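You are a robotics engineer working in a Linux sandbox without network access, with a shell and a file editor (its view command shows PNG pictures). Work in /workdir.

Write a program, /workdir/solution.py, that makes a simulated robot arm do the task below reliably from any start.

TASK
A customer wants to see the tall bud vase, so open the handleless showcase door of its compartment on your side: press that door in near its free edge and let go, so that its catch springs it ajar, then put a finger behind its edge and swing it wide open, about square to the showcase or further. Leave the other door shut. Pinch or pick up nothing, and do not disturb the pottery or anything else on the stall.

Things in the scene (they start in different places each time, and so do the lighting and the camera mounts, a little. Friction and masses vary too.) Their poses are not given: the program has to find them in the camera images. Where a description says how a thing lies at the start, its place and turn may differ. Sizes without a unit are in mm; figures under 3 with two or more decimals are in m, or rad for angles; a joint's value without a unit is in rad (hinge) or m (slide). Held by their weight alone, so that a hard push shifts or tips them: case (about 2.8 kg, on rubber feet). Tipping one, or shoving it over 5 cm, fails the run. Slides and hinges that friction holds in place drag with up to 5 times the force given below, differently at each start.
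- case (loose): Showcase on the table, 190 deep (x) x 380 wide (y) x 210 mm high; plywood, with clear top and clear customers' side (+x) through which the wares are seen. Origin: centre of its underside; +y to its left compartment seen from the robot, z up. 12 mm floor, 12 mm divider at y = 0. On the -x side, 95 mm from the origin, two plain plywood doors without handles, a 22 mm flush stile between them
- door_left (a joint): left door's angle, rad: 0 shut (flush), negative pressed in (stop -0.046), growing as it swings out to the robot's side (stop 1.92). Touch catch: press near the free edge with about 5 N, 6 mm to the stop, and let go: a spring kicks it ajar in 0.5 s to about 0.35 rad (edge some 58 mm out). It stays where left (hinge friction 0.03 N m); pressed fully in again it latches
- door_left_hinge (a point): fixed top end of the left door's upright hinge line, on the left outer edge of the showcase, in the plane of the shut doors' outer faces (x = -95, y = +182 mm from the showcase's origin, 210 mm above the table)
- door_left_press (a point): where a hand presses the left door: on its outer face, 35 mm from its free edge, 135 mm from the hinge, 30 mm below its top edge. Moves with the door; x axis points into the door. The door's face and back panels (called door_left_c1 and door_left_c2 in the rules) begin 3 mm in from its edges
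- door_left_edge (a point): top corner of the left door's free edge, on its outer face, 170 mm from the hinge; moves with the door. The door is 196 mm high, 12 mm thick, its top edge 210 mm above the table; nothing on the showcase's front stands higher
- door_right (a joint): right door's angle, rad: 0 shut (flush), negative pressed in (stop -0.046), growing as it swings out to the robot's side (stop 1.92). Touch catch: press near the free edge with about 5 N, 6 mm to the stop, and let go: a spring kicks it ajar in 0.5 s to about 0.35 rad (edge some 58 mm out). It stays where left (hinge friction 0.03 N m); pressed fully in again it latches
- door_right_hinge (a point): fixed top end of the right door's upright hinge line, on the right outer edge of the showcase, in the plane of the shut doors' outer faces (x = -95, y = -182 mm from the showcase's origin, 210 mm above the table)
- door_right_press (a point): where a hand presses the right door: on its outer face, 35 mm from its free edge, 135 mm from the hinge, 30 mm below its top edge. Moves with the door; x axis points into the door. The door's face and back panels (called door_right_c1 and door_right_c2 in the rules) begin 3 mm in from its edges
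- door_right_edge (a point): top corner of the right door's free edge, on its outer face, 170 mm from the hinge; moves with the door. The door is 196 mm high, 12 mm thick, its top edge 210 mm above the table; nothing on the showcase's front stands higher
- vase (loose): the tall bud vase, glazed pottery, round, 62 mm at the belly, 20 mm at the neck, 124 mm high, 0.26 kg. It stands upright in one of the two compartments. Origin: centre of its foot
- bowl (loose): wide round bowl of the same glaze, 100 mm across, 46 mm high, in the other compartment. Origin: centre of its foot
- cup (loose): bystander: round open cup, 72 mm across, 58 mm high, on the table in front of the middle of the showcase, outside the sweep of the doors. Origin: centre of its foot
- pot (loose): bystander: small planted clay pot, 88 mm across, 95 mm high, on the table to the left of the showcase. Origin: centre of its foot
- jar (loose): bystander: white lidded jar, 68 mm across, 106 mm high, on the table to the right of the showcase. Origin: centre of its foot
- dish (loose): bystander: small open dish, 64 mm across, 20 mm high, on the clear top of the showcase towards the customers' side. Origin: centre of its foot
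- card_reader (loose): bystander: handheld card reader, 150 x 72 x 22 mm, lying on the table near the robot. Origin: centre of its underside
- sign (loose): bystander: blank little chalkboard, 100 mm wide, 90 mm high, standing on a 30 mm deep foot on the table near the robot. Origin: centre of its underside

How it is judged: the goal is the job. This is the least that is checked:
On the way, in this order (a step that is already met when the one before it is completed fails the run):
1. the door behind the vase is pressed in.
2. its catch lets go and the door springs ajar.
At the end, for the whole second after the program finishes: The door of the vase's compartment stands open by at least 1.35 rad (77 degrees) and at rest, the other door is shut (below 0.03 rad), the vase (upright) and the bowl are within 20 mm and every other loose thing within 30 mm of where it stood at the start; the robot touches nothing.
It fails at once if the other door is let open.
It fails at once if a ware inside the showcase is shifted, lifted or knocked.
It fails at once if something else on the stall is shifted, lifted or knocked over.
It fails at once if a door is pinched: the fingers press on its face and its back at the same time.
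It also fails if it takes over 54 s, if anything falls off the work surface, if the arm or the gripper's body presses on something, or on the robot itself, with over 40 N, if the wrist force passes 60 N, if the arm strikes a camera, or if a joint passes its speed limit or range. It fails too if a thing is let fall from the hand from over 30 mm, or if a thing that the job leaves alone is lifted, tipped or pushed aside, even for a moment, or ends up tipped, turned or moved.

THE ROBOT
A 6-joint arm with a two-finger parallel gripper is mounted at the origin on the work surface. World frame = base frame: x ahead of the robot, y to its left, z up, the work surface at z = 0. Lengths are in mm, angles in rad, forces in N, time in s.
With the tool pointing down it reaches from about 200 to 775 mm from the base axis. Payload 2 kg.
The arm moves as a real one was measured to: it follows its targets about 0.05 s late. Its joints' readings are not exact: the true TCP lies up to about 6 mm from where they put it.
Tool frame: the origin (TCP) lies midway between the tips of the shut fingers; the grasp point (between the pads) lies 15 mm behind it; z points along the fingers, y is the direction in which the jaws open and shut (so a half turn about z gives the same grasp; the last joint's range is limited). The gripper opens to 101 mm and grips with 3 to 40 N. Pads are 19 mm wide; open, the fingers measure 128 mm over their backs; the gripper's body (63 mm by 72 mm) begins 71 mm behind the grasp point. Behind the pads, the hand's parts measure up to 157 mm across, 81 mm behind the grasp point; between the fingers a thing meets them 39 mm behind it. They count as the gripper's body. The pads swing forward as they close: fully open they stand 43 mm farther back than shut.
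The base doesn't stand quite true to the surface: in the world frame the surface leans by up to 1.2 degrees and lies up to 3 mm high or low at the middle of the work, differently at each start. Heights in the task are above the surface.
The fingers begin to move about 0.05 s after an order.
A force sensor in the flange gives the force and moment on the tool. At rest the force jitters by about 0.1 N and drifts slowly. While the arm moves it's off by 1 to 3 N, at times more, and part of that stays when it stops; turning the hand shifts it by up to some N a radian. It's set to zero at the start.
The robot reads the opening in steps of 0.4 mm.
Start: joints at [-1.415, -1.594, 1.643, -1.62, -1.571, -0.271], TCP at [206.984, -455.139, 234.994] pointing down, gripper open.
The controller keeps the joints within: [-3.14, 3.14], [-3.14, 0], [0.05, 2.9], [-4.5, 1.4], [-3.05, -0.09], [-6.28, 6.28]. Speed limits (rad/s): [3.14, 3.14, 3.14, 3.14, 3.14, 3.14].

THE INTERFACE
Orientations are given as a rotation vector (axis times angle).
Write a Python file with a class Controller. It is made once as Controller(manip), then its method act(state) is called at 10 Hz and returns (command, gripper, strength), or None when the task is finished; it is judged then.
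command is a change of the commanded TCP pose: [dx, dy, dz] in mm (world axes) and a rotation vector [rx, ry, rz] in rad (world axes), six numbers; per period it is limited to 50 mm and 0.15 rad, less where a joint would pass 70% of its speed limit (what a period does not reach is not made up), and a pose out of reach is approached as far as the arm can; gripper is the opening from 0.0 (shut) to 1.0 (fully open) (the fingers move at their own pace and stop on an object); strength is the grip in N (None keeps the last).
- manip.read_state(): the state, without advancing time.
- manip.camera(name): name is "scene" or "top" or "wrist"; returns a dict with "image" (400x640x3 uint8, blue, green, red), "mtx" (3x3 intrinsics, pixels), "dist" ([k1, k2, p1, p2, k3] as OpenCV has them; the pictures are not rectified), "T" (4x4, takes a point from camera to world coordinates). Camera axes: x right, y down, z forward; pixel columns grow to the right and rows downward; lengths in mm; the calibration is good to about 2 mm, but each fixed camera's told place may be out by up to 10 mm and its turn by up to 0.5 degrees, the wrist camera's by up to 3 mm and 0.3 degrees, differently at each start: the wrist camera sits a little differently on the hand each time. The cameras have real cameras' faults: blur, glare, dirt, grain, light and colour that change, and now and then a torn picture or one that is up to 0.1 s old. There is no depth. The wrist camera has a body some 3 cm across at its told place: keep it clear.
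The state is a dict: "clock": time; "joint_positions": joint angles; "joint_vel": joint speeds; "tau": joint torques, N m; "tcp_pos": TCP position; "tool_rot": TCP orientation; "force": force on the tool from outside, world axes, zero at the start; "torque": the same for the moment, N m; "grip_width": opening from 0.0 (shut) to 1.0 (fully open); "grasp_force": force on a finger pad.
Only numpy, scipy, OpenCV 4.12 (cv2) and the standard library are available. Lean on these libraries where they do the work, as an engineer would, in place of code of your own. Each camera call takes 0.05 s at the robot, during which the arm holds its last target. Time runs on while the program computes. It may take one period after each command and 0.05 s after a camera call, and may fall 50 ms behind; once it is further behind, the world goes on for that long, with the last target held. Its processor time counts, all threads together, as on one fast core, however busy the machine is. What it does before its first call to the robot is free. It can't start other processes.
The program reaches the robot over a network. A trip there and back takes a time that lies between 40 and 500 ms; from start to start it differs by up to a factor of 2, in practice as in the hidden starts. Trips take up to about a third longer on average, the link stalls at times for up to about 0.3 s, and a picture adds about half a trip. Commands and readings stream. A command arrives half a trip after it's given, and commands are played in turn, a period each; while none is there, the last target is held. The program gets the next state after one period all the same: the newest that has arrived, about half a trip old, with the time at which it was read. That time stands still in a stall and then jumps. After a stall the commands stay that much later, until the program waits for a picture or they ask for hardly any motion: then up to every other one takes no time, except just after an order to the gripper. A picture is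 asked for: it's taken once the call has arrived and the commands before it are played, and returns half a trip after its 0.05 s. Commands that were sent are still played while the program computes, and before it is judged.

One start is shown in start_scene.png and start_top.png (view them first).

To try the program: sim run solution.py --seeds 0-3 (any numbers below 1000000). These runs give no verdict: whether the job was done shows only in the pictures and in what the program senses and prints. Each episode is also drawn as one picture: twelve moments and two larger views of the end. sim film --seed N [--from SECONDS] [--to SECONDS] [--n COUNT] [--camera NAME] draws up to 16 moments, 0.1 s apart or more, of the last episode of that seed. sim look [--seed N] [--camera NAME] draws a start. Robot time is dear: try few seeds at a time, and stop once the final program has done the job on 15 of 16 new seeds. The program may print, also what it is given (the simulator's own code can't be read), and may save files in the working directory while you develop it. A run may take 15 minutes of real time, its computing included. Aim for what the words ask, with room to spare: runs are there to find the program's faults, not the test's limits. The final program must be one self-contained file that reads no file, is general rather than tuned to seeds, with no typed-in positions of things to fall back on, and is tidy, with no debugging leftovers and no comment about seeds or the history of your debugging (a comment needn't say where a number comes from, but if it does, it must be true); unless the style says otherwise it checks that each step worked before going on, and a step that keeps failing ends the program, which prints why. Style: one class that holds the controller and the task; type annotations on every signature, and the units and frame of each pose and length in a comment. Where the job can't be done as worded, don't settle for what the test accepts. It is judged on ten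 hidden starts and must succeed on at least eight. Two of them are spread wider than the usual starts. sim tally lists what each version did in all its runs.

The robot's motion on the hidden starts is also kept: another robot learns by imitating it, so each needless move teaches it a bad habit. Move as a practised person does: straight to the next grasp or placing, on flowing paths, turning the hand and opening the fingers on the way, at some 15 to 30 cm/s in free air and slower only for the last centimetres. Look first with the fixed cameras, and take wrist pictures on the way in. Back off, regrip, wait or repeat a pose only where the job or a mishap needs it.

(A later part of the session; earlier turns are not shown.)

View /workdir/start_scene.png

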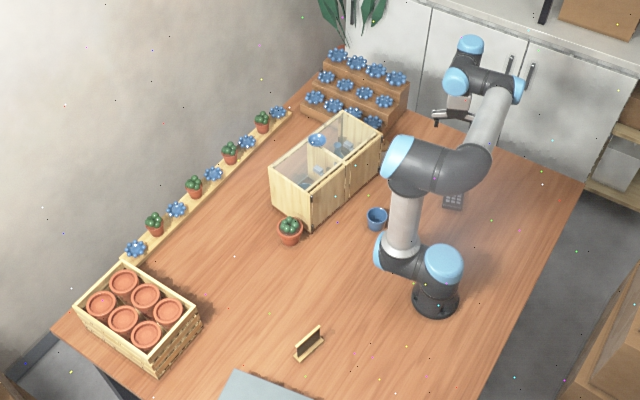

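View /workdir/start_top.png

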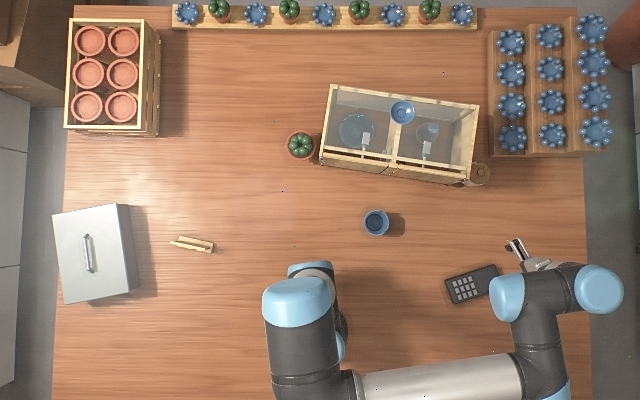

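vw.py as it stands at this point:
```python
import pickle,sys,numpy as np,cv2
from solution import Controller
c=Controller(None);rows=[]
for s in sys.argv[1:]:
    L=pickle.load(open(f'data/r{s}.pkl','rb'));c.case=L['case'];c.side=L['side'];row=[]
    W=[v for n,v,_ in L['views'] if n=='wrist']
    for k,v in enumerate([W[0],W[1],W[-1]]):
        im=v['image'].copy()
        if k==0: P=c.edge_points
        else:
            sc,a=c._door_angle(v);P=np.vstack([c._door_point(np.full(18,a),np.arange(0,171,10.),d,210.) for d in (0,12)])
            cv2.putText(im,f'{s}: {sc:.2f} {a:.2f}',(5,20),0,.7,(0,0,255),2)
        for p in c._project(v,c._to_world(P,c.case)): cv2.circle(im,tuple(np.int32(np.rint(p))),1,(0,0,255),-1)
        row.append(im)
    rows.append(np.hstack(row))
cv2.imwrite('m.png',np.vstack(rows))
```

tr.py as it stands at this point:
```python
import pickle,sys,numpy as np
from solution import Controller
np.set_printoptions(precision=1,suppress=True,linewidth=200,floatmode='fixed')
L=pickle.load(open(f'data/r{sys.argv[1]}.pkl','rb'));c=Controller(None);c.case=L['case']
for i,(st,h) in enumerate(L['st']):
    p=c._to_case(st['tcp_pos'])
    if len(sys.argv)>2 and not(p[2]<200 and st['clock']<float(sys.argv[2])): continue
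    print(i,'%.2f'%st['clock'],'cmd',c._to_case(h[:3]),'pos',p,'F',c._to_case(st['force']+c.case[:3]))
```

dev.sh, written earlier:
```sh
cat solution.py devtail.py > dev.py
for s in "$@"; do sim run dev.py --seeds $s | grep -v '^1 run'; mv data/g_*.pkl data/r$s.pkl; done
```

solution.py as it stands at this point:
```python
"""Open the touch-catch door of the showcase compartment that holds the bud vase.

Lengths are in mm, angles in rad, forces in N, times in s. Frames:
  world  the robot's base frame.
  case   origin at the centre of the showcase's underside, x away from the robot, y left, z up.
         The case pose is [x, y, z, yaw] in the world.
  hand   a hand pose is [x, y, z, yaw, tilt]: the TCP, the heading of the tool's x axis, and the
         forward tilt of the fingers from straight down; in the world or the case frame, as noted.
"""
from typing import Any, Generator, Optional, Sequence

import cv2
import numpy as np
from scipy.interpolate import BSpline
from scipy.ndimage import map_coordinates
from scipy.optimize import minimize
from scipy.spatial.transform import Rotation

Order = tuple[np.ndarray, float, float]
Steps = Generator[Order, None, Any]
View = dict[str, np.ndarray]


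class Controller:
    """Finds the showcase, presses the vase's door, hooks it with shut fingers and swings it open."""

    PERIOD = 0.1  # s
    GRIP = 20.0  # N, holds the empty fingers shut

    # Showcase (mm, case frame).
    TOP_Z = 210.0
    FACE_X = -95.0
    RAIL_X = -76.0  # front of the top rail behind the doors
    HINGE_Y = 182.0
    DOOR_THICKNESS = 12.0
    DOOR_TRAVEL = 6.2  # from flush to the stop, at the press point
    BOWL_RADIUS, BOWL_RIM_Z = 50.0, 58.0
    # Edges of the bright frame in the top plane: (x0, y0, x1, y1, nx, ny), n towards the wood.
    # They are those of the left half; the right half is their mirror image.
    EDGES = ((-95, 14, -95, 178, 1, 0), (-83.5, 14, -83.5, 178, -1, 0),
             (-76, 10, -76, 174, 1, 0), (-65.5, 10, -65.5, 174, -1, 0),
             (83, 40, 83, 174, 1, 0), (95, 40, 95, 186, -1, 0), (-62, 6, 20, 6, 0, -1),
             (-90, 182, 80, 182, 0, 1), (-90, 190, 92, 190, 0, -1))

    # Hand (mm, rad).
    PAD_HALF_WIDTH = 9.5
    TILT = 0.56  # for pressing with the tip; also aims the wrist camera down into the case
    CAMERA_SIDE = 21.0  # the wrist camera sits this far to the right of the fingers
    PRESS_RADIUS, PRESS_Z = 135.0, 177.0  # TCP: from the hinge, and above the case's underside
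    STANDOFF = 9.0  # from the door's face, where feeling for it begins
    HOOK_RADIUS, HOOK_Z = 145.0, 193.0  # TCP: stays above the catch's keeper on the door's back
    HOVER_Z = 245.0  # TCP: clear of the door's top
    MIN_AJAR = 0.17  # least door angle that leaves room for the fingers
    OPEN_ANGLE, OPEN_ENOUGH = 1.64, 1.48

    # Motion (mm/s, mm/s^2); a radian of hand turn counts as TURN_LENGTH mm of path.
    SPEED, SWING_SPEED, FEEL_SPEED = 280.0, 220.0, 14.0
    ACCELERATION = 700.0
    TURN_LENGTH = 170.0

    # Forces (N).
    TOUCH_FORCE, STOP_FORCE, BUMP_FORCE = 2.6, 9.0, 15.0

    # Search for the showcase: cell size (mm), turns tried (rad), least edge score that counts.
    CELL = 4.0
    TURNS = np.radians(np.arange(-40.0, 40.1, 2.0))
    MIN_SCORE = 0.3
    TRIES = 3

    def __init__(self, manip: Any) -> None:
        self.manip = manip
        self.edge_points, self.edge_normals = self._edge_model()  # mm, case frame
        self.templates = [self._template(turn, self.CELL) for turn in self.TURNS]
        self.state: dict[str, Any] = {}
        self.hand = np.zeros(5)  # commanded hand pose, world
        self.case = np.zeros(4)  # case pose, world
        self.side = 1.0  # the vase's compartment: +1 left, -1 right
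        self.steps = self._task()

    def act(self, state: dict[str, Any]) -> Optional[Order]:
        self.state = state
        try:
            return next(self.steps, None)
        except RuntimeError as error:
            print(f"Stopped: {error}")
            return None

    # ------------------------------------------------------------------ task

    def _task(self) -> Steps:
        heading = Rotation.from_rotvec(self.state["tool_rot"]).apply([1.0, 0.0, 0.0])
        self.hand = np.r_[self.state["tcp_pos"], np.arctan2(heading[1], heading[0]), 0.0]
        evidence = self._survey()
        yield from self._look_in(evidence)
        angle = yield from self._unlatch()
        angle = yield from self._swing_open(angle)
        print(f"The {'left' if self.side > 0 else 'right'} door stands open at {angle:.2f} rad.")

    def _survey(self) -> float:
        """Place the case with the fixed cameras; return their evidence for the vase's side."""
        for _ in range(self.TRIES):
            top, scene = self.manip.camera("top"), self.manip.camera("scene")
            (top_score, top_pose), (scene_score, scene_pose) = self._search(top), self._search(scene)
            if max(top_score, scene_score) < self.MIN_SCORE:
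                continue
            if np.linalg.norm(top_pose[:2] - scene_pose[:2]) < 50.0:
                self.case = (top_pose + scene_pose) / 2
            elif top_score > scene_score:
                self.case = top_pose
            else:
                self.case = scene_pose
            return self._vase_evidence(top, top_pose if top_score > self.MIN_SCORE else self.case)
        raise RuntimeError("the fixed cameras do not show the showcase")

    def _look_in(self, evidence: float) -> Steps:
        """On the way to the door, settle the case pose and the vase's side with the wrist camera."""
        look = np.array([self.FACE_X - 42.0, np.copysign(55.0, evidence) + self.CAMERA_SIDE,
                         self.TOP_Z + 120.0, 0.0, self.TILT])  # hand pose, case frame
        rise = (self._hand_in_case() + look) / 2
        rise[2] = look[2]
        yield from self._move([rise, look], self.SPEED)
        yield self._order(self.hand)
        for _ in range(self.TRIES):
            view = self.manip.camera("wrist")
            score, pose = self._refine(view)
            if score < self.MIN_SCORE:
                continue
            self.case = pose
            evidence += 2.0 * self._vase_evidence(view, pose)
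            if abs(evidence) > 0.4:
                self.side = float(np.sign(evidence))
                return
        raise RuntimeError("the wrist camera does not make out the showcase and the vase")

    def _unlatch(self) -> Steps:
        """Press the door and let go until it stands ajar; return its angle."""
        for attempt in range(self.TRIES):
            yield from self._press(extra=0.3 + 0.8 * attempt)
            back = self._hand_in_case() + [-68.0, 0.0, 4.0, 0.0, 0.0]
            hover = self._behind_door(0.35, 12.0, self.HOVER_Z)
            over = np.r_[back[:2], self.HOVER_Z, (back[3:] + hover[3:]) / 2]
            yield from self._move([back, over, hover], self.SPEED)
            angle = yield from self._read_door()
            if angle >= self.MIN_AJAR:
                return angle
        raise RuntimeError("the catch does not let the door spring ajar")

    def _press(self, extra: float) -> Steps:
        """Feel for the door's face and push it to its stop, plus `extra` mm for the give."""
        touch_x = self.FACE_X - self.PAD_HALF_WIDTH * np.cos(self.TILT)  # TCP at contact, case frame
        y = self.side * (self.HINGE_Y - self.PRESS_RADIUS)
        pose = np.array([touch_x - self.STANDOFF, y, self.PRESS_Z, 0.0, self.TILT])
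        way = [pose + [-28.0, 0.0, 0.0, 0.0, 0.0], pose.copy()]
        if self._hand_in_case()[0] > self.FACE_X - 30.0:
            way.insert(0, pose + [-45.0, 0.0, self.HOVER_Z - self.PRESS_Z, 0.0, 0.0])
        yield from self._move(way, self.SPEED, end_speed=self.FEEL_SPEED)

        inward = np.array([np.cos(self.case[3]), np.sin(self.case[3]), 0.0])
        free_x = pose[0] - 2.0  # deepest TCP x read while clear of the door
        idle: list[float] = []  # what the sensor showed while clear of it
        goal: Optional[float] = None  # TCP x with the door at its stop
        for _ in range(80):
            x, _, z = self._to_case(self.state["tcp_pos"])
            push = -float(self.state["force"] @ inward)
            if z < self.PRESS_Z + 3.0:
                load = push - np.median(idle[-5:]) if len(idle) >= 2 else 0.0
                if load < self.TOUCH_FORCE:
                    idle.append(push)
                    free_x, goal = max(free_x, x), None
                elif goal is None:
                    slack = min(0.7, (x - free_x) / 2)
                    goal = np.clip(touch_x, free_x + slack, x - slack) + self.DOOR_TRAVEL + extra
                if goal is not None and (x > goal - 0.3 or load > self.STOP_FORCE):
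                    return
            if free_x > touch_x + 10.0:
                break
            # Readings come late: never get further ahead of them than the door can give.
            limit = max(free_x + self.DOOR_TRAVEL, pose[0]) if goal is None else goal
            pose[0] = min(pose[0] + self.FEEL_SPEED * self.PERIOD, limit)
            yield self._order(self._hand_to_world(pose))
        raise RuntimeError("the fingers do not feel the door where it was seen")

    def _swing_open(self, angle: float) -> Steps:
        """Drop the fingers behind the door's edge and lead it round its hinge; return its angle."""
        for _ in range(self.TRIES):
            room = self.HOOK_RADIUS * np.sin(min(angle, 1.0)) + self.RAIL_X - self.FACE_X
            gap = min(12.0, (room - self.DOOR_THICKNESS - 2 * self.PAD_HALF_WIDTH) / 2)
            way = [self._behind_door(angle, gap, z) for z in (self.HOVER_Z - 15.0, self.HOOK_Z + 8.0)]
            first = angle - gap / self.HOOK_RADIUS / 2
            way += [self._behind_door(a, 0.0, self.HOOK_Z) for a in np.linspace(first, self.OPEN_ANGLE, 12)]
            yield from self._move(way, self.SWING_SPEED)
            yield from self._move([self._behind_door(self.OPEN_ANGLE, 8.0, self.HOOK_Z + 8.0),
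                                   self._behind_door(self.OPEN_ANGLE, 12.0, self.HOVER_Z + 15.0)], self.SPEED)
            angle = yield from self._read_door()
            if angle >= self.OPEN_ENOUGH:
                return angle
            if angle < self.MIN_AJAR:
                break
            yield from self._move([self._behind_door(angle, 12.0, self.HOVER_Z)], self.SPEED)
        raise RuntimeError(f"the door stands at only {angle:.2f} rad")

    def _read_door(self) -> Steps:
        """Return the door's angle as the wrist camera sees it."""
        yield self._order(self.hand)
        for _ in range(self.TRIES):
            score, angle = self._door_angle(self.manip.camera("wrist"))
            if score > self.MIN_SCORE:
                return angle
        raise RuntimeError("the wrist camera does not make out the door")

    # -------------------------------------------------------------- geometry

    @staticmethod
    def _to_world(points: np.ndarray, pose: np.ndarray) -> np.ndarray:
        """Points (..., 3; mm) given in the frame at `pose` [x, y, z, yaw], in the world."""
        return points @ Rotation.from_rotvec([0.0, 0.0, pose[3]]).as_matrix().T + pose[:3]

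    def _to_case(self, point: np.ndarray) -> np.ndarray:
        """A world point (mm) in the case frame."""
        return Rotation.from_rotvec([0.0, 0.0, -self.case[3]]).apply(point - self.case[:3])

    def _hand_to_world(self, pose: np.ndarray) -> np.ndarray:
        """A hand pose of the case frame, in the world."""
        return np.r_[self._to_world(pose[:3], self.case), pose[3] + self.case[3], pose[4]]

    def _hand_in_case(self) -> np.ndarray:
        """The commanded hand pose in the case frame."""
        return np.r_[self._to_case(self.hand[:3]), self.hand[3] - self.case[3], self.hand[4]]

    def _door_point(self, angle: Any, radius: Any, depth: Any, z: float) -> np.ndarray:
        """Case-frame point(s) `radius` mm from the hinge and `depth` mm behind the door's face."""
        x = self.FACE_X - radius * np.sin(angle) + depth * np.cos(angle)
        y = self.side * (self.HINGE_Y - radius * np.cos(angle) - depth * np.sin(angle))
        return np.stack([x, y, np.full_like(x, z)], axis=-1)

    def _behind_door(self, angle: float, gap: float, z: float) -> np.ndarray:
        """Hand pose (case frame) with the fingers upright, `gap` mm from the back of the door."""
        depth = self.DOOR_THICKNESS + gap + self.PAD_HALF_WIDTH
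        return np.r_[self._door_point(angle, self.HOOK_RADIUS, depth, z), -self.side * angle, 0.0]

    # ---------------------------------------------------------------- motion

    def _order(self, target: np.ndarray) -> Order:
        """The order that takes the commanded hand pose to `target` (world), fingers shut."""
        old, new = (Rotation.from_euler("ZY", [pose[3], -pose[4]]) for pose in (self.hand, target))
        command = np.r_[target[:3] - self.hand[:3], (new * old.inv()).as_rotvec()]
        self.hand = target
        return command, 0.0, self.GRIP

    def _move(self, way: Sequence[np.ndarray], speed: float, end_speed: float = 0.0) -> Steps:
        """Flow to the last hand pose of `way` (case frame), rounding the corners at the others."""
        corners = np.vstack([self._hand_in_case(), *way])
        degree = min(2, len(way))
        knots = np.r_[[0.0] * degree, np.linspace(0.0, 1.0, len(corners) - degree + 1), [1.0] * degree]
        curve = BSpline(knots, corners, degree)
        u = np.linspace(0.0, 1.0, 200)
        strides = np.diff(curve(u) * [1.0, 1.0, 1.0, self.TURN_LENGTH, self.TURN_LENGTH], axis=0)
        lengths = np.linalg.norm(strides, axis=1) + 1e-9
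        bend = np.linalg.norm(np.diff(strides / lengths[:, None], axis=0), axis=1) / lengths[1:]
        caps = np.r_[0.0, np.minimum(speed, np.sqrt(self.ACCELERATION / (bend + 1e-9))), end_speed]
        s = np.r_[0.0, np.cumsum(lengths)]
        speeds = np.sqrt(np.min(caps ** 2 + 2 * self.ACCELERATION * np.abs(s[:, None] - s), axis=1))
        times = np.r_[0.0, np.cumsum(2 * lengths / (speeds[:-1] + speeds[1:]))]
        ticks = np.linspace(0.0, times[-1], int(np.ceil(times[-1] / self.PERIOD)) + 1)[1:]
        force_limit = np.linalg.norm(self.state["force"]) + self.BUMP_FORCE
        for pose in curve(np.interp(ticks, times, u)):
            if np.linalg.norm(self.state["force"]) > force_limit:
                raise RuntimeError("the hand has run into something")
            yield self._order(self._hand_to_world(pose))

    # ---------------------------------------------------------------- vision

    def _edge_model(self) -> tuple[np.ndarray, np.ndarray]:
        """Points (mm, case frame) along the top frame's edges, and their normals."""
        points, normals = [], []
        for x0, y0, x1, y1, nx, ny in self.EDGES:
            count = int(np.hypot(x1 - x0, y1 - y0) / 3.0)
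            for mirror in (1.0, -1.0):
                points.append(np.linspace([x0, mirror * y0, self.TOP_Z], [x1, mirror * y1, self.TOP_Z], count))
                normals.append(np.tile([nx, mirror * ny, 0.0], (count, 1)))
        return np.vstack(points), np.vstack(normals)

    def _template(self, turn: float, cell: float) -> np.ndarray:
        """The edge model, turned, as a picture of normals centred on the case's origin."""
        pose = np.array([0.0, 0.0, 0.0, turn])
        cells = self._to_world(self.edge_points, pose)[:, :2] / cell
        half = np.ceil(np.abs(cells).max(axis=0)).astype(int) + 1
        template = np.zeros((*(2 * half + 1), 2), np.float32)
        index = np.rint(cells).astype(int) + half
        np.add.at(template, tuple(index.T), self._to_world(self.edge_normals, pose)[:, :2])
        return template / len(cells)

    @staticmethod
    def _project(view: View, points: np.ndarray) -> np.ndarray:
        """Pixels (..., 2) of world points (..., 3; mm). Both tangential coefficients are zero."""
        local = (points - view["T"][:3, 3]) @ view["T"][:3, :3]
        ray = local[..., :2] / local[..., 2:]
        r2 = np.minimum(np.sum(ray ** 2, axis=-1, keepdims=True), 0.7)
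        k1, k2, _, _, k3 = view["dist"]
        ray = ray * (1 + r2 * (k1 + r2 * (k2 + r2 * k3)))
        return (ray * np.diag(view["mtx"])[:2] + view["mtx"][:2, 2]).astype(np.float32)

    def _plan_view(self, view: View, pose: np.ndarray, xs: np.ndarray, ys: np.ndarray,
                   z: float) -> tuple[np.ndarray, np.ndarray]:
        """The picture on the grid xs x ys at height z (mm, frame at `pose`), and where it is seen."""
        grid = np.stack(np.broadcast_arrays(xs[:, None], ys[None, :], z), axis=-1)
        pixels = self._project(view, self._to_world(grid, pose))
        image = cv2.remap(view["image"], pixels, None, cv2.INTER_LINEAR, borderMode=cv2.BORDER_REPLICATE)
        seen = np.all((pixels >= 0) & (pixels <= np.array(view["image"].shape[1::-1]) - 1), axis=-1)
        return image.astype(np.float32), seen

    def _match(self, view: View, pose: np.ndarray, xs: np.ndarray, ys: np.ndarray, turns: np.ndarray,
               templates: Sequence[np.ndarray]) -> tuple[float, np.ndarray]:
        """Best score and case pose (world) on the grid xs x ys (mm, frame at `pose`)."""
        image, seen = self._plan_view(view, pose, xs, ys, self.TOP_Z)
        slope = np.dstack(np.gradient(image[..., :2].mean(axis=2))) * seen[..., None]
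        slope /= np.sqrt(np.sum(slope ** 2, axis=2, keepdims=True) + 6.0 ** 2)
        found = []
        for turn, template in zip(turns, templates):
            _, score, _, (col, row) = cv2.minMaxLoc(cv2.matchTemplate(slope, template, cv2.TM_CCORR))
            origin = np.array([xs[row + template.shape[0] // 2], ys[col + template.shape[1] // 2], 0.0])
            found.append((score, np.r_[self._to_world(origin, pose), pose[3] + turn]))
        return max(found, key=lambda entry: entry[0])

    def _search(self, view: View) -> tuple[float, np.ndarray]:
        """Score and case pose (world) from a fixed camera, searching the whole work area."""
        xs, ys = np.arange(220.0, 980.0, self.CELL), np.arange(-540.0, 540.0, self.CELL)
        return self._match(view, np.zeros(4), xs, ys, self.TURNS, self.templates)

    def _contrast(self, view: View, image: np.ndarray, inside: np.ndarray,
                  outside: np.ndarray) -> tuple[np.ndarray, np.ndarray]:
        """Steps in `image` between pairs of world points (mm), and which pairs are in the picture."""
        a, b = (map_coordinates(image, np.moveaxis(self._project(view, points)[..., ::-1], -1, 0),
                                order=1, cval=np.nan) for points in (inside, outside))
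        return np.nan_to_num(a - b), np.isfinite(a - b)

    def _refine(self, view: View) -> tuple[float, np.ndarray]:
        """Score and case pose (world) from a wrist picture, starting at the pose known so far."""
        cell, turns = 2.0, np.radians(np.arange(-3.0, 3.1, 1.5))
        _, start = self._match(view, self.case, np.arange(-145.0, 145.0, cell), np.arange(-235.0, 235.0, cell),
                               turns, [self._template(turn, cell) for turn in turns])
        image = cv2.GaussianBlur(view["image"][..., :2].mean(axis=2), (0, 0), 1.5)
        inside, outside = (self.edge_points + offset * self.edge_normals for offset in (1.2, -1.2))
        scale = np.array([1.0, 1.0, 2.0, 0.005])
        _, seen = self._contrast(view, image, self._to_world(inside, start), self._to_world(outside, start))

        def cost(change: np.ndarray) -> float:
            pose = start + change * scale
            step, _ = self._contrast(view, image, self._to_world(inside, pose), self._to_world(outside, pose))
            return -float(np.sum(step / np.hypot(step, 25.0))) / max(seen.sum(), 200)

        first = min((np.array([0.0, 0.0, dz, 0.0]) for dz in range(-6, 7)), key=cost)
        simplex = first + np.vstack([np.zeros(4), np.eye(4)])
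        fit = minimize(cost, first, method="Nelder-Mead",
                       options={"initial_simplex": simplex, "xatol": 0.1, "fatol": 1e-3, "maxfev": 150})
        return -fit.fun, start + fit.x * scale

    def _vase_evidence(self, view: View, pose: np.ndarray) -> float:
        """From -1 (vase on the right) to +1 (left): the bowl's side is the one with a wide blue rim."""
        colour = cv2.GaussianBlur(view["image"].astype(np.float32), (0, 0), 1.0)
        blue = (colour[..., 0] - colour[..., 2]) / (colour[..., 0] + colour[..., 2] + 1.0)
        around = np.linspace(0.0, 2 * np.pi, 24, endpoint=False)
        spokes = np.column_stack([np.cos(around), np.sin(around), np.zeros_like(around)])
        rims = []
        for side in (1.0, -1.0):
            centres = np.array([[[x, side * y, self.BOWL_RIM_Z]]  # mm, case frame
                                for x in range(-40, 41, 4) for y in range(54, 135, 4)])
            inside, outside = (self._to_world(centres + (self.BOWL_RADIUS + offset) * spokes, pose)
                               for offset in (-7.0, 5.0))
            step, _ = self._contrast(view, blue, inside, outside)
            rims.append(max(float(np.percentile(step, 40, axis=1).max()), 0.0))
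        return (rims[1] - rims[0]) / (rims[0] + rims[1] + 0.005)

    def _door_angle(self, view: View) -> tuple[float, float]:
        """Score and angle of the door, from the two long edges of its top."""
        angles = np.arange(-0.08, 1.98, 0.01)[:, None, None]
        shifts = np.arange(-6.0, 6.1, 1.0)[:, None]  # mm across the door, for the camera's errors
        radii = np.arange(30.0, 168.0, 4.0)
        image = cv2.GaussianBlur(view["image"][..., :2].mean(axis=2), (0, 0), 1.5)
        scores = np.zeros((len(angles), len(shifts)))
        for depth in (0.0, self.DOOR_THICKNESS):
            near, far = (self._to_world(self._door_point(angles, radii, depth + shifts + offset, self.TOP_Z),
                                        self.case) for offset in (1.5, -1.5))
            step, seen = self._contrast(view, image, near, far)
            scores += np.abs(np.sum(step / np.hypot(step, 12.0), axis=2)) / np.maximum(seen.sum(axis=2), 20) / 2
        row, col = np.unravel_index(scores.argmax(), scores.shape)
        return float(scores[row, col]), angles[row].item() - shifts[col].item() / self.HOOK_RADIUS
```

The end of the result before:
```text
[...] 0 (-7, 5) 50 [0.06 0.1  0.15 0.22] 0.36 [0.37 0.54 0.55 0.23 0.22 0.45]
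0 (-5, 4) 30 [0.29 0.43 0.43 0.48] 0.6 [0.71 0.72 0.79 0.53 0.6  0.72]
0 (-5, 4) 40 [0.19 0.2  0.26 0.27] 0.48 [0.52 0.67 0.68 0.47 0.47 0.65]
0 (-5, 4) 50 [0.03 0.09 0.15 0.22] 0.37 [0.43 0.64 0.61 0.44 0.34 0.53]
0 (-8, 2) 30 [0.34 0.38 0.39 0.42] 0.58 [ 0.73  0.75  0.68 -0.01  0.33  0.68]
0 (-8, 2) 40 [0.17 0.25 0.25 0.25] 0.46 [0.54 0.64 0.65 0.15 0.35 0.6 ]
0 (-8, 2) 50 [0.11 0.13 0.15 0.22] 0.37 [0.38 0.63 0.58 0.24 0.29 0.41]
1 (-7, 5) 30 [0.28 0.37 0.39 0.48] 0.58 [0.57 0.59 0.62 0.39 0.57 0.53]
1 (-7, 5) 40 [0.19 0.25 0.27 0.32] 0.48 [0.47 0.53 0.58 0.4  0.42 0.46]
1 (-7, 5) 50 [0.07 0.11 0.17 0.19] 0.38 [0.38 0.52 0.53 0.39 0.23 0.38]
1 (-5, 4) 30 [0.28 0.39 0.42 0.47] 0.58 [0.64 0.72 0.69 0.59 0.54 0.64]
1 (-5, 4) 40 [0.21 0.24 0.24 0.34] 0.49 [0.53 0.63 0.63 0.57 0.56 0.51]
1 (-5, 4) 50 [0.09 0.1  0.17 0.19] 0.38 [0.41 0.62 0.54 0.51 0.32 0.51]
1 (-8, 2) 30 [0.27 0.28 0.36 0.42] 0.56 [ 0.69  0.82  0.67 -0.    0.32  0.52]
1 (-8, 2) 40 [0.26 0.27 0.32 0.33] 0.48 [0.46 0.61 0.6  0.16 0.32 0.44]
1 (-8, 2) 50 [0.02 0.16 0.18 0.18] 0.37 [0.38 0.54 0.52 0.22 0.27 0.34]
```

```bash
cd /workdir; sed -i 's/for offset in (-7.0, 5.0))/for offset in (-5.0, 4.0))/; s/np.percentile(step, 40/np.percentile(step, 30/' solution.py; bash dev.sh 0 9 11 13 14 18 22 23 | grep -v drawn; python3 vw.py 0 9 11 13; mv m.png m1.png; python3 vw.py 14 18 22 23
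```

View /workdir/m1.png

View /workdir/m.png

```text
seed 0: ran (11.47 s, 0.2 s of it while the program computed)
  peaks (forces smoothed over 0.04 s; joint_speed as a share of its limit): {'wrist_N': 7.29, 'joint_speed': 0.45}
  printed:
    evid -0.7
    refine 0.72 [ 6.392e+02 -2.104e+01 -5.220e+00 -2.300e-01] [ 5.2   2.96 -5.22  0.02]
    evid -0.86
    door [0.777 0.364] t 6.8083
    door [0.528 1.657] t 9.9667
    The right door stands open at 1.66 rad.
seed 9: stopped at 8.37 s: the force at the wrist passed 60 N (8.37 s, 0.23 s of it while the program computed)
  peaks (forces smoothed over 0.04 s; joint_speed as a share of its limit): {'wrist_N': 65.07, 'joint_speed': 0.47}
  printed:
    evid 0.64
    refine 0.85 [ 6.2331e+02 -1.4500e+01 -5.6800e+00  1.5000e-01] [-0.69 -4.5  -5.68  0.01]
    evid 0.47
    door [ 0.555 -0.058] t 7.1083
    Stopped: the hand has run into something
seed 11: ran (12.32 s, 0.22 s of it while the program computed)
  peaks (forces smoothed over 0.04 s; joint_speed as a share of its limit): {'wrist_N': 10.36, 'joint_speed': 0.47}
  printed:
    evid 0.51
    refine 0.84 [ 6.1783e+02 -2.9600e+00 -1.0300e+01 -2.3000e-01] [  9.83   3.04 -10.3    0.02]
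    evid 0.48
    door [0.65  0.361] t 7.575
    door [0.632 1.691] t 10.775
    The left door stands open at 1.69 rad.
seed 13: ran (11.9 s, 0.17 s of it while the program computed)
  peaks (forces smoothed over 0.04 s; joint_speed as a share of its limit): {'wrist_N': 6.54, 'joint_speed': 0.5}
  printed:
    evid -0.54
    refine 0.86 [ 6.8452e+02  1.2793e+02 -5.2300e+00 -1.1000e-01] [-5.48 -0.07 -5.23  0.03]
    evid -0.75
    door [0.81  0.333] t 7.25
    door [0.659 1.679] t 10.4417
    The right door stands open at 1.68 rad.
seed 14: ran (11.35 s, 0.18 s of it while the program computed)
  peaks (forces smoothed over 0.04 s; joint_speed as a share of its limit): {'wrist_N': 9.97, 'joint_speed': 0.41}
  printed:
    evid 0.28
    refine 0.85 [ 6.1576e+02 -1.0190e+02 -4.2100e+00  1.9000e-01] [  3.76 -11.9   -4.21   0.02]
    evid 0.71
    door [0.669 0.34 ] t 6.75
    door [0.631 1.644] t 9.8833
    The left door stands open at 1.64 rad.
seed 18: ran (12.05 s, 0.18 s of it while the program computed)
  peaks (forces smoothed over 0.04 s; joint_speed as a share of its limit): {'wrist_N': 7.15, 'joint_speed': 0.42}
  printed:
    evid 0.76
    refine 0.66 [ 5.5016e+02 -2.7010e+01 -7.0000e-01 -2.0000e-01] [ 0.16  0.99 -0.7   0.01]
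    evid 0.56
    door [0.594 0.354] t 7.3833
    door [0.528 1.599] t 10.55
    The left door stands open at 1.60 rad.
seed 22: ran (12.04 s, 0.18 s of it while the program computed)
  peaks (forces smoothed over 0.04 s; joint_speed as a share of its limit): {'wrist_N': 6.26, 'joint_speed': 0.42}
  printed:
    evid 0.42
    refine 0.93 [ 5.5862e+02  5.2120e+01 -9.6000e+00  9.0000e-02] [12.62  0.12 -9.6   0.02]
    evid 0.62
    door [0.582 0.354] t 7.375
    door [0.717 1.661] t 10.575
    The left door stands open at 1.66 rad.
seed 23: ran (12.49 s, 0.23 s of it while the program computed)
  peaks (forces smoothed over 0.04 s; joint_speed as a share of its limit): {'wrist_N': 7.78, 'joint_speed': 0.44}
  printed:
    evid -0.59
    refine 0.88 [ 5.9132e+02  1.4618e+02 -1.5800e+00 -1.8000e-01] [ 1.32  6.18 -1.58  0.03]
    evid -0.9
    door [0.776 0.31 ] t 7.575
    door [0.767 1.656] t 10.9333
    The right door stands open at 1.66 rad.
```

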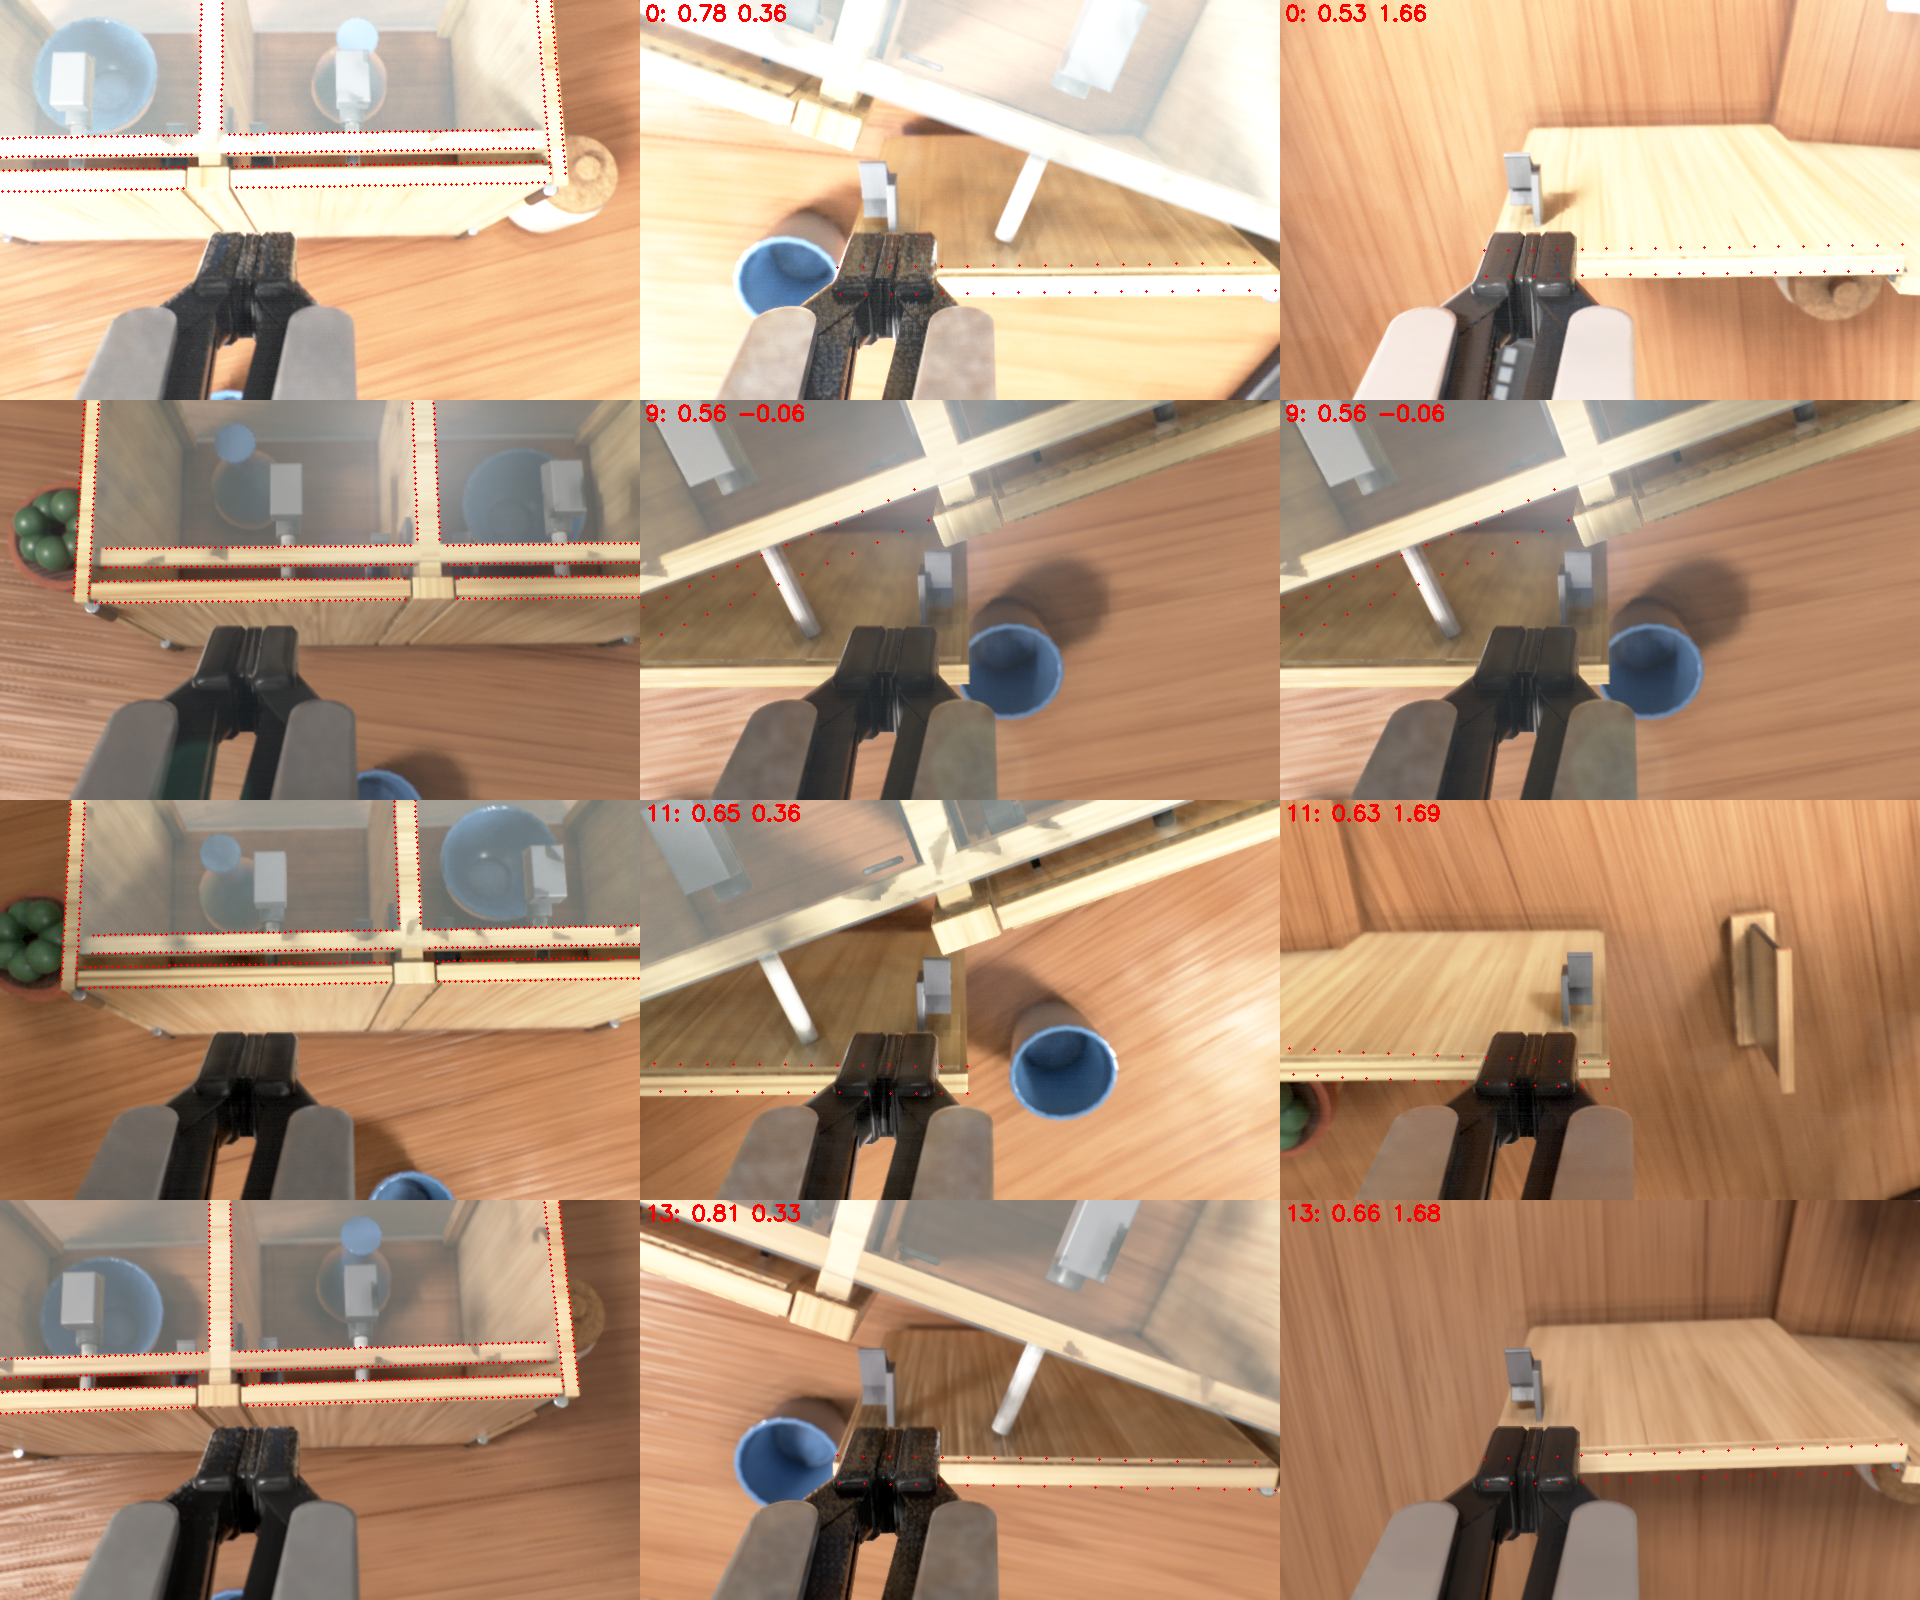

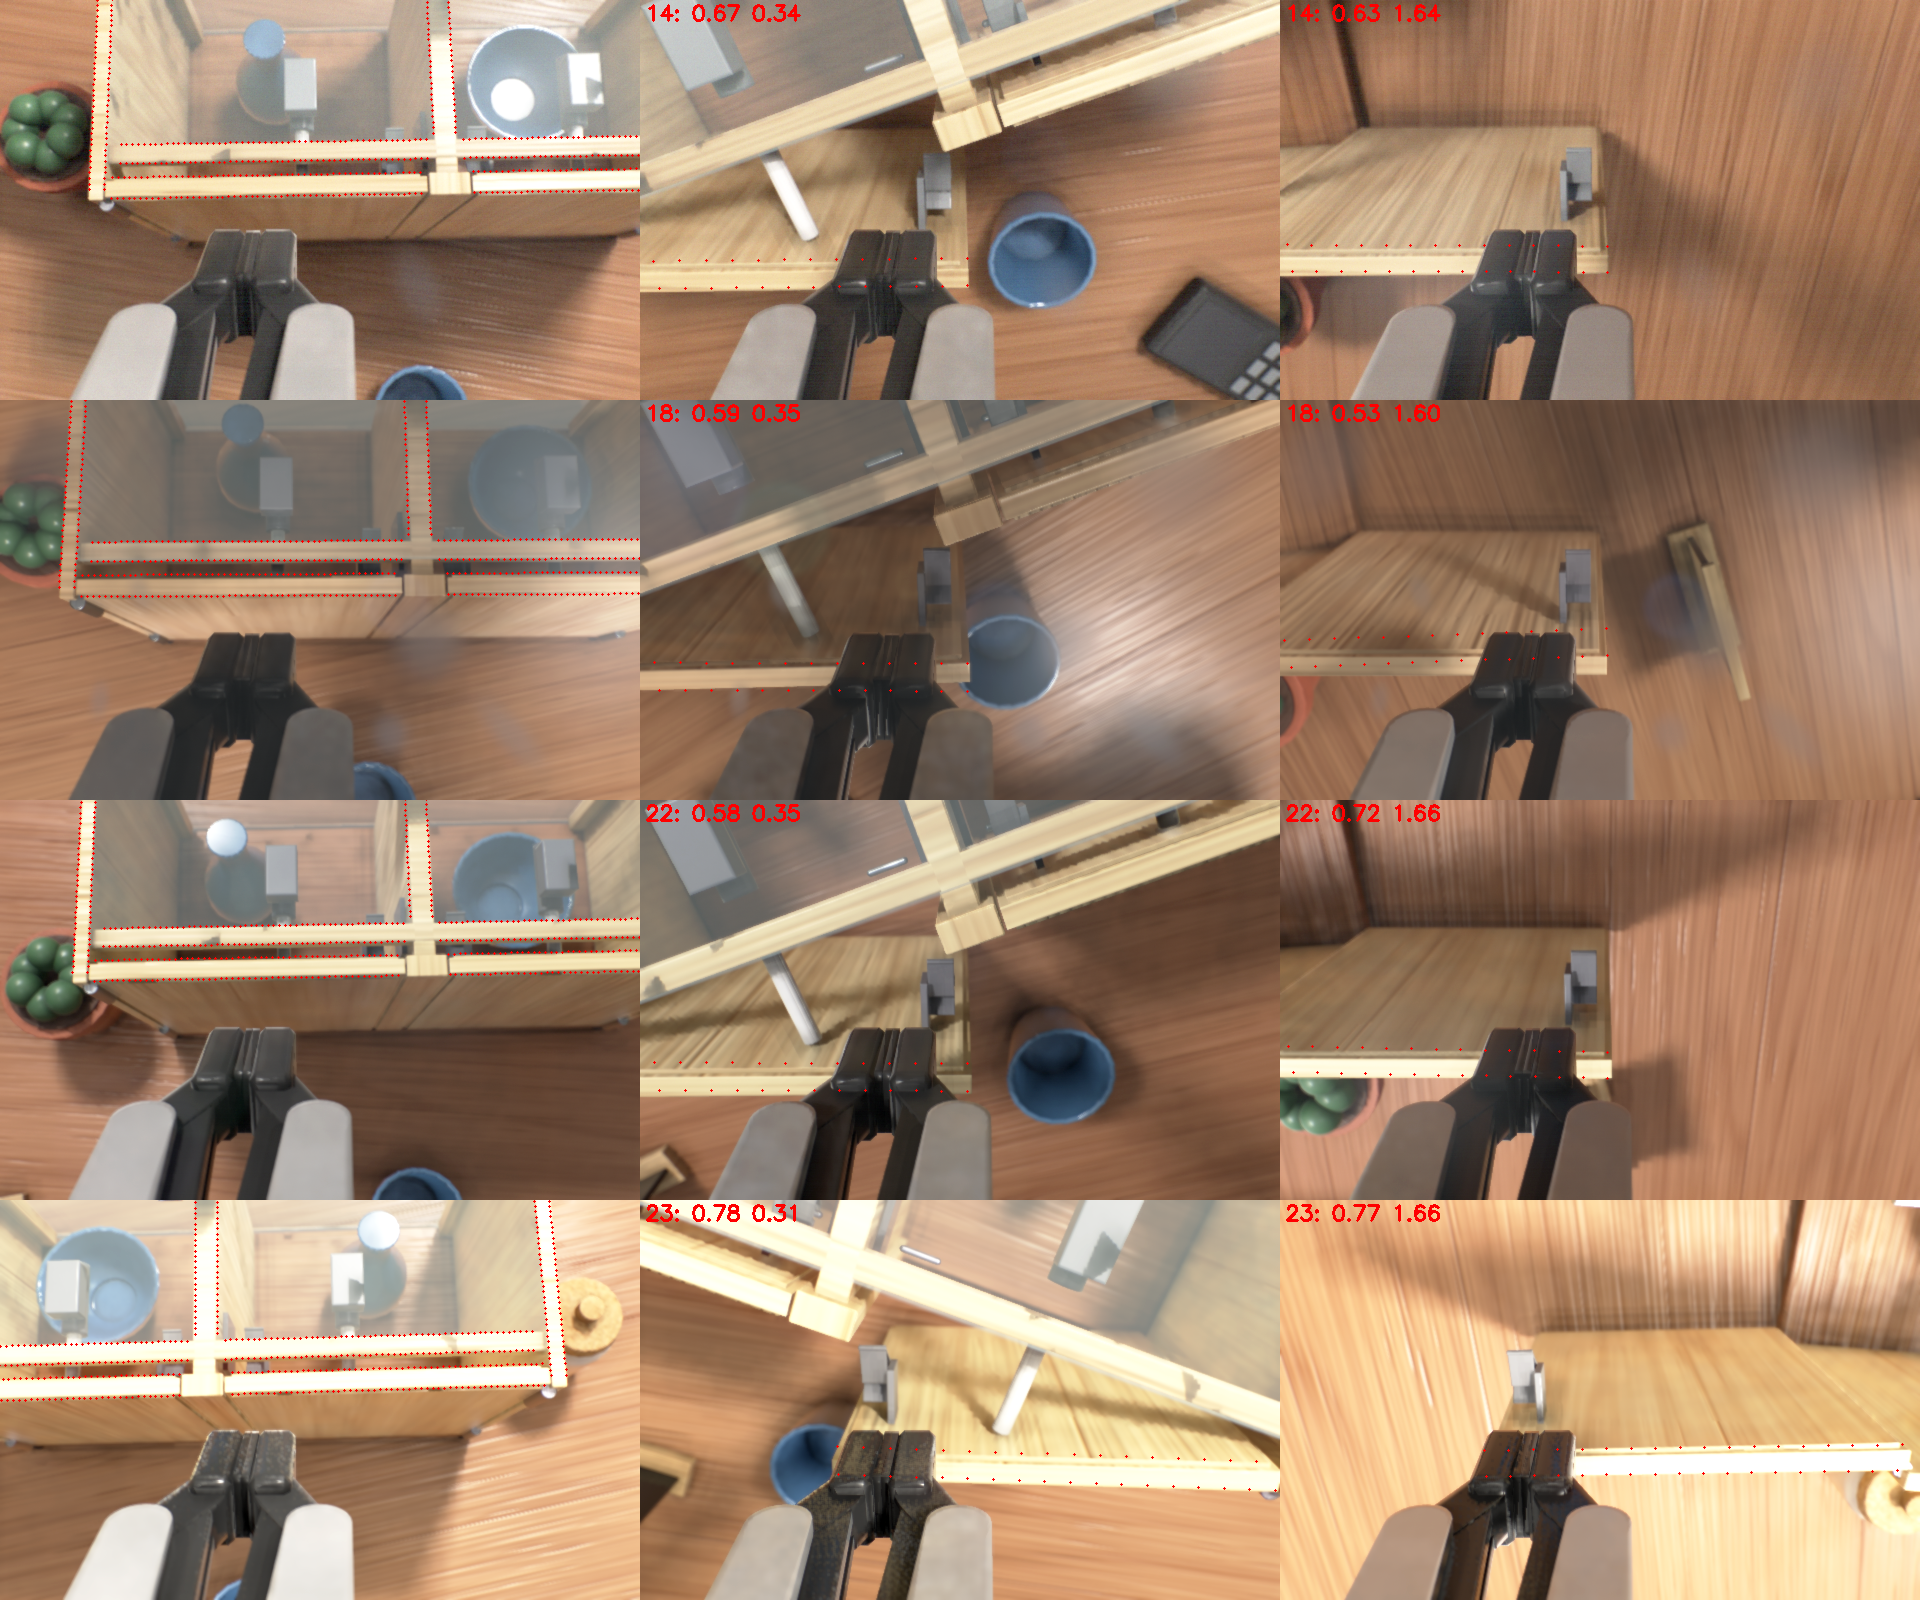

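```bash
cd /workdir; python3 - <<'E'
s=open('solution.py').read()
def rep(a,b):
    global s
    assert s.count(a)==1,a
    s=s.replace(a,b)
rep("1.64, 1.48","1.61, 1.48")
rep('''        way = [pose + [-28.0, 0.0, 0.0, 0.0, 0.0], pose.copy()]
        if self._hand_in_case()[0] > self.FACE_X - 30.0:
            way.insert(0, pose + [-45.0, 0.0, self.HOVER_Z - self.PRESS_Z, 0.0, 0.0])
        yield from self._move(way, self.SPEED, end_speed=self.FEEL_SPEED)
''','''        if again:  # from just above the door: come down beyond where it could stand ajar
            way = [pose + [-70.0, 0.0, rise, 0.0, 0.0] for rise in (self.HOVER_Z - self.PRESS_Z, 0.0)]
        else:
            way = [pose + [-28.0, 0.0, 0.0, 0.0, 0.0]]
        yield from self._move([*way, pose], self.SPEED, end_speed=self.FEEL_SPEED)
''')
rep("extra=0.3 + 0.8 * attempt)","extra=0.3 + 0.8 * attempt, again=attempt > 0)")
rep("extra: float) ->","extra: float, again: bool) ->")
a=s.index("    def _door_angle")
s=s[:a]+'''    def _door_angle(self, view: View) -> tuple[float, float]:
        """Score and angle of the door, whose top shows as a bright strip running from the hinge."""
        angles = np.arange(0.0, 1.95, 0.01)[:, None, None]
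        shifts = np.arange(-5.0, 5.1, 1.0)[:, None]  # mm across the door, for the camera's errors
        radii = np.arange(28.0, self.HOOK_RADIUS - 20.0, 3.0)  # mm; the fingers hide the rest
        image = cv2.GaussianBlur(view["image"][..., :2].mean(axis=2), (0, 0), 1.5)
        scores = np.zeros((len(angles), len(shifts)))
        for depths in ((3.0, -1.0), (7.5, 13.0)):  # mm behind the face: on the strip, and beside it
            on, off = (self._to_world(self._door_point(angles, radii, depth + shifts, self.TOP_Z), self.case)
                       for depth in depths)
            step, seen = self._contrast(view, image, on, off)
            edge = np.sum(step / np.hypot(step, 12.0), axis=2) / np.maximum(seen.sum(axis=2), 20)
            scores += np.maximum(edge, -0.3 * edge) / 2  # glare can reverse an edge
        row, col = np.unravel_index(scores.argmax(), scores.shape)
        return float(scores[row, col]), angles[row].item() - shifts[col].item() / self.HOOK_RADIUS
'''
open('solution.py','w').write(s)
E
cat > t5.py <<'E'
import pickle,glob,numpy as np,time
src=open('solution.py').read().replace("        row, col = np.unravel","        self.sc=scores.max(1);row, col = np.unravel");exec(src)
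c=Controller(None)
for f in sorted(glob.glob('data/r*.pkl')):
    L=pickle.load(open(f,'rb'));c.case=L['case'];c.side=L['side'];o=[]
    for v in [v for n,v,_ in L['views'] if n=='wrist']:
        t=time.time();s,a=c._door_angle(v);A=np.arange(0,1.95,.01);r=np.where(abs(A-a)>.12,c.sc,0)
        o.append('%.2f@%.2f (2nd %.2f@%.2f)'%(s,a,r.max(),A[r.argmax()]))
    print(f,' | '.join(o),round(time.time()-t,3))
E
python3 t5.py; python3 tr.py 11 7;python3 tr.py 14 6
```

```text
data/r0.pkl 0.85@0.00 (2nd 0.19@0.21) | 0.97@0.37 (2nd 0.40@0.25) | 0.86@1.67 (2nd 0.29@0.96) 0.061
data/r11.pkl 0.96@0.01 (2nd 0.24@0.49) | 0.90@0.37 (2nd 0.32@0.49) | 0.88@1.66 (2nd 0.39@1.79) 0.06
data/r13.pkl 0.99@0.01 (2nd 0.25@0.25) | 0.99@0.33 (2nd 0.35@0.21) | 0.98@1.65 (2nd 0.40@1.52) 0.061
data/r14.pkl 0.99@0.00 (2nd 0.29@0.16) | 0.83@0.35 (2nd 0.46@0.13) | 0.88@1.64 (2nd 0.65@1.76) 0.063
data/r18.pkl 0.95@0.00 (2nd 0.27@0.35) | 0.91@0.32 (2nd 0.41@0.45) | 0.81@1.66 (2nd 0.39@1.79) 0.06
data/r22.pkl 1.00@0.00 (2nd 0.25@0.13) | 0.90@0.37 (2nd 0.52@0.02) | 0.89@1.65 (2nd 0.62@1.78) 0.065
data/r23.pkl 1.00@0.00 (2nd 0.37@0.98) | 0.96@0.33 (2nd 0.47@0.14) | 0.98@1.66 (2nd 0.30@1.54) 0.064
data/r3.pkl 0.99@0.00 (2nd 0.26@0.13) | 0.78@0.39 (2nd 0.48@0.26) | 0.94@1.65 (2nd 0.45@1.23) 0.069
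data/r6.pkl 0.95@0.00 (2nd 0.35@0.40) | 0.90@0.36 (2nd 0.47@0.48) | 0.84@1.65 (2nd 0.71@1.77) 0.061
data/r9.pkl 0.97@0.01 (2nd 0.36@0.17) | 0.91@0.32 (2nd 0.60@0.44) 0.065
39 4.67 cmd [-112.0   47.0  177.0] pos [-126.0   49.2  190.6] F [-1.3  0.1 -0.0]
40 4.78 cmd [-110.6   47.0  177.0] pos [-119.3   47.5  180.5] F [-1.8  1.3  0.4]
41 4.88 cmd [-109.2   47.0  177.0] pos [-113.9   46.9  176.9] F [-0.4  1.0  0.8]
42 4.97 cmd [-107.8   47.0  177.0] pos [-111.2   46.9  176.8] F [-0.9  0.1  0.4]
43 5.07 cmd [-106.4   47.0  177.0] pos [-110.0   47.0  176.9] F [-1.4  0.8  0.8]
44 5.17 cmd [-105.0   47.0  177.0] pos [-108.5   47.0  177.0] F [-1.3  0.6  0.7]
45 5.27 cmd [-103.6   47.0  177.0] pos [-107.2   47.0  177.0] F [-0.7  0.6  0.7]
46 5.38 cmd [-102.2   47.0  177.0] pos [-105.7   47.0  177.0] F [-1.6  0.9  0.7]
47 5.47 cmd [-100.8   47.0  177.0] pos [-104.3   47.0  177.0] F [-1.4  0.2  0.5]
48 5.57 cmd [-99.4  47.0 177.0] pos [-103.0   47.0  177.0] F [-1.3  0.5  0.4]
49 5.67 cmd [-98.0  47.0 177.0] pos [-101.6   47.0  176.9] F [-6.5 -0.1  2.8]
50 5.78 cmd [-96.6  47.0 177.0] pos [-100.2   47.0  176.9] F [-6.5 -0.3  3.7]
51 5.88 cmd [-95.8  47.0 177.0] pos [-98.8  47.0 177.0] F [-6.0 -0.4  3.5]
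52 5.97 cmd [-95.8  47.0 177.0] pos [-97.5  47.1 177.0] F [-6.3 -0.1  3.8]
53 6.07 cmd [-95.8  47.0 177.0] pos [-96.4  47.1 177.0] F [-6.7  0.4  4.2]
54 6.17 cmd [-99.2  47.0 177.2] pos [-96.0  47.1 177.0] F [-10.7   0.2   5.8]
55 6.28 cmd [-109.2   47.0  178.1] pos [-96.0  47.1 177.0] F [-10.1   0.0   5.6]
56 6.38 cmd [-125.8   47.0  180.8] pos [-97.8  47.1 177.0] F [-4.6  0.3  1.8]
57 6.47 cmd [-145.0   47.0  187.1] pos [-104.2   47.0  177.2] F [-2.4  1.1 -2.0]
58 6.58 cmd [-157.1   47.0  195.7] pos [-118.7   47.0  179.3] F [-0.7  0.8 -0.1]
59 6.67 cmd [-163.0   47.0  206.6] pos [-135.2   47.0  183.4] F [-0.9  0.7 -0.2]
60 6.78 cmd [-163.1   46.8  220.0] pos [-152.0   47.1  191.7] F [-0.4  1.1  0.2]
34 3.95 cmd [-112.0   47.0  177.0] pos [-124.1   49.9  187.1] F [ 0.9 -0.0 -1.8]
35 4.05 cmd [-110.6   47.0  177.0] pos [-117.2   47.6  178.5] F [ 1.7 -0.4 -1.4]
36 4.15 cmd [-109.2   47.0  177.0] pos [-112.4   47.1  176.8] F [ 1.7  0.4 -0.2]
37 4.25 cmd [-107.8   47.0  177.0] pos [-110.7   47.1  176.9] F [1.1 0.6 0.6]
38 4.35 cmd [-106.4   47.0  177.0] pos [-109.3   47.0  177.0] F [1.5 0.2 0.0]
39 4.45 cmd [-105.0   47.0  177.0] pos [-107.9   47.0  177.0] F [1.3 0.3 0.3]
40 4.55 cmd [-103.6   47.0  177.0] pos [-106.5   47.0  177.0] F [1.0 0.4 0.3]
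41 4.65 cmd [-102.2   47.0  177.0] pos [-105.1   47.0  177.0] F [1.0 0.4 0.1]
42 4.75 cmd [-100.8   47.0  177.0] pos [-103.7   47.0  177.0] F [0.9 0.3 0.3]
43 4.85 cmd [-99.4  47.0 177.0] pos [-102.4   46.9  176.9] F [-4.4  1.0  2.8]
44 4.95 cmd [-98.0  47.0 177.0] pos [-101.1   46.9  176.9] F [-4.8  1.2  2.5]
45 5.05 cmd [-96.6  47.0 177.0] pos [-99.7  46.9 176.9] F [-5.2  1.3  3.1]
46 5.15 cmd [-96.5  47.0 177.0] pos [-98.3  47.0 176.9] F [-5.2  1.4  2.9]
47 5.25 cmd [-96.5  47.0 177.0] pos [-97.0  47.0 176.9] F [-4.6  1.8  2.9]
48 5.35 cmd [-100.0   47.0  177.2] pos [-96.8  47.0 176.9] F [-7.7  2.2  4.5]
49 5.45 cmd [-110.0   47.0  178.1] pos [-97.0  46.9 176.9] F [-3.1  1.2  2.4]
50 5.55 cmd [-126.6   47.0  180.8] pos [-100.6   47.0  177.0] F [ 0.6 -0.6 -1.1]
51 5.65 cmd [-145.9   47.0  187.1] pos [-110.6   47.1  177.9] F [ 2.0  0.6 -1.7]
52 5.75 cmd [-157.9   47.0  195.8] pos [-126.7   47.0  180.8] F [ 1.8  0.0 -0.7]
53 5.85 cmd [-163.8   47.0  206.7] pos [-145.1   46.9  186.9] F [-0.8  0.1 -1.2]
54 5.95 cmd [-163.8   46.8  220.1] pos [-157.4   46.9  195.7] F [-0.7  0.3 -1.0]
```

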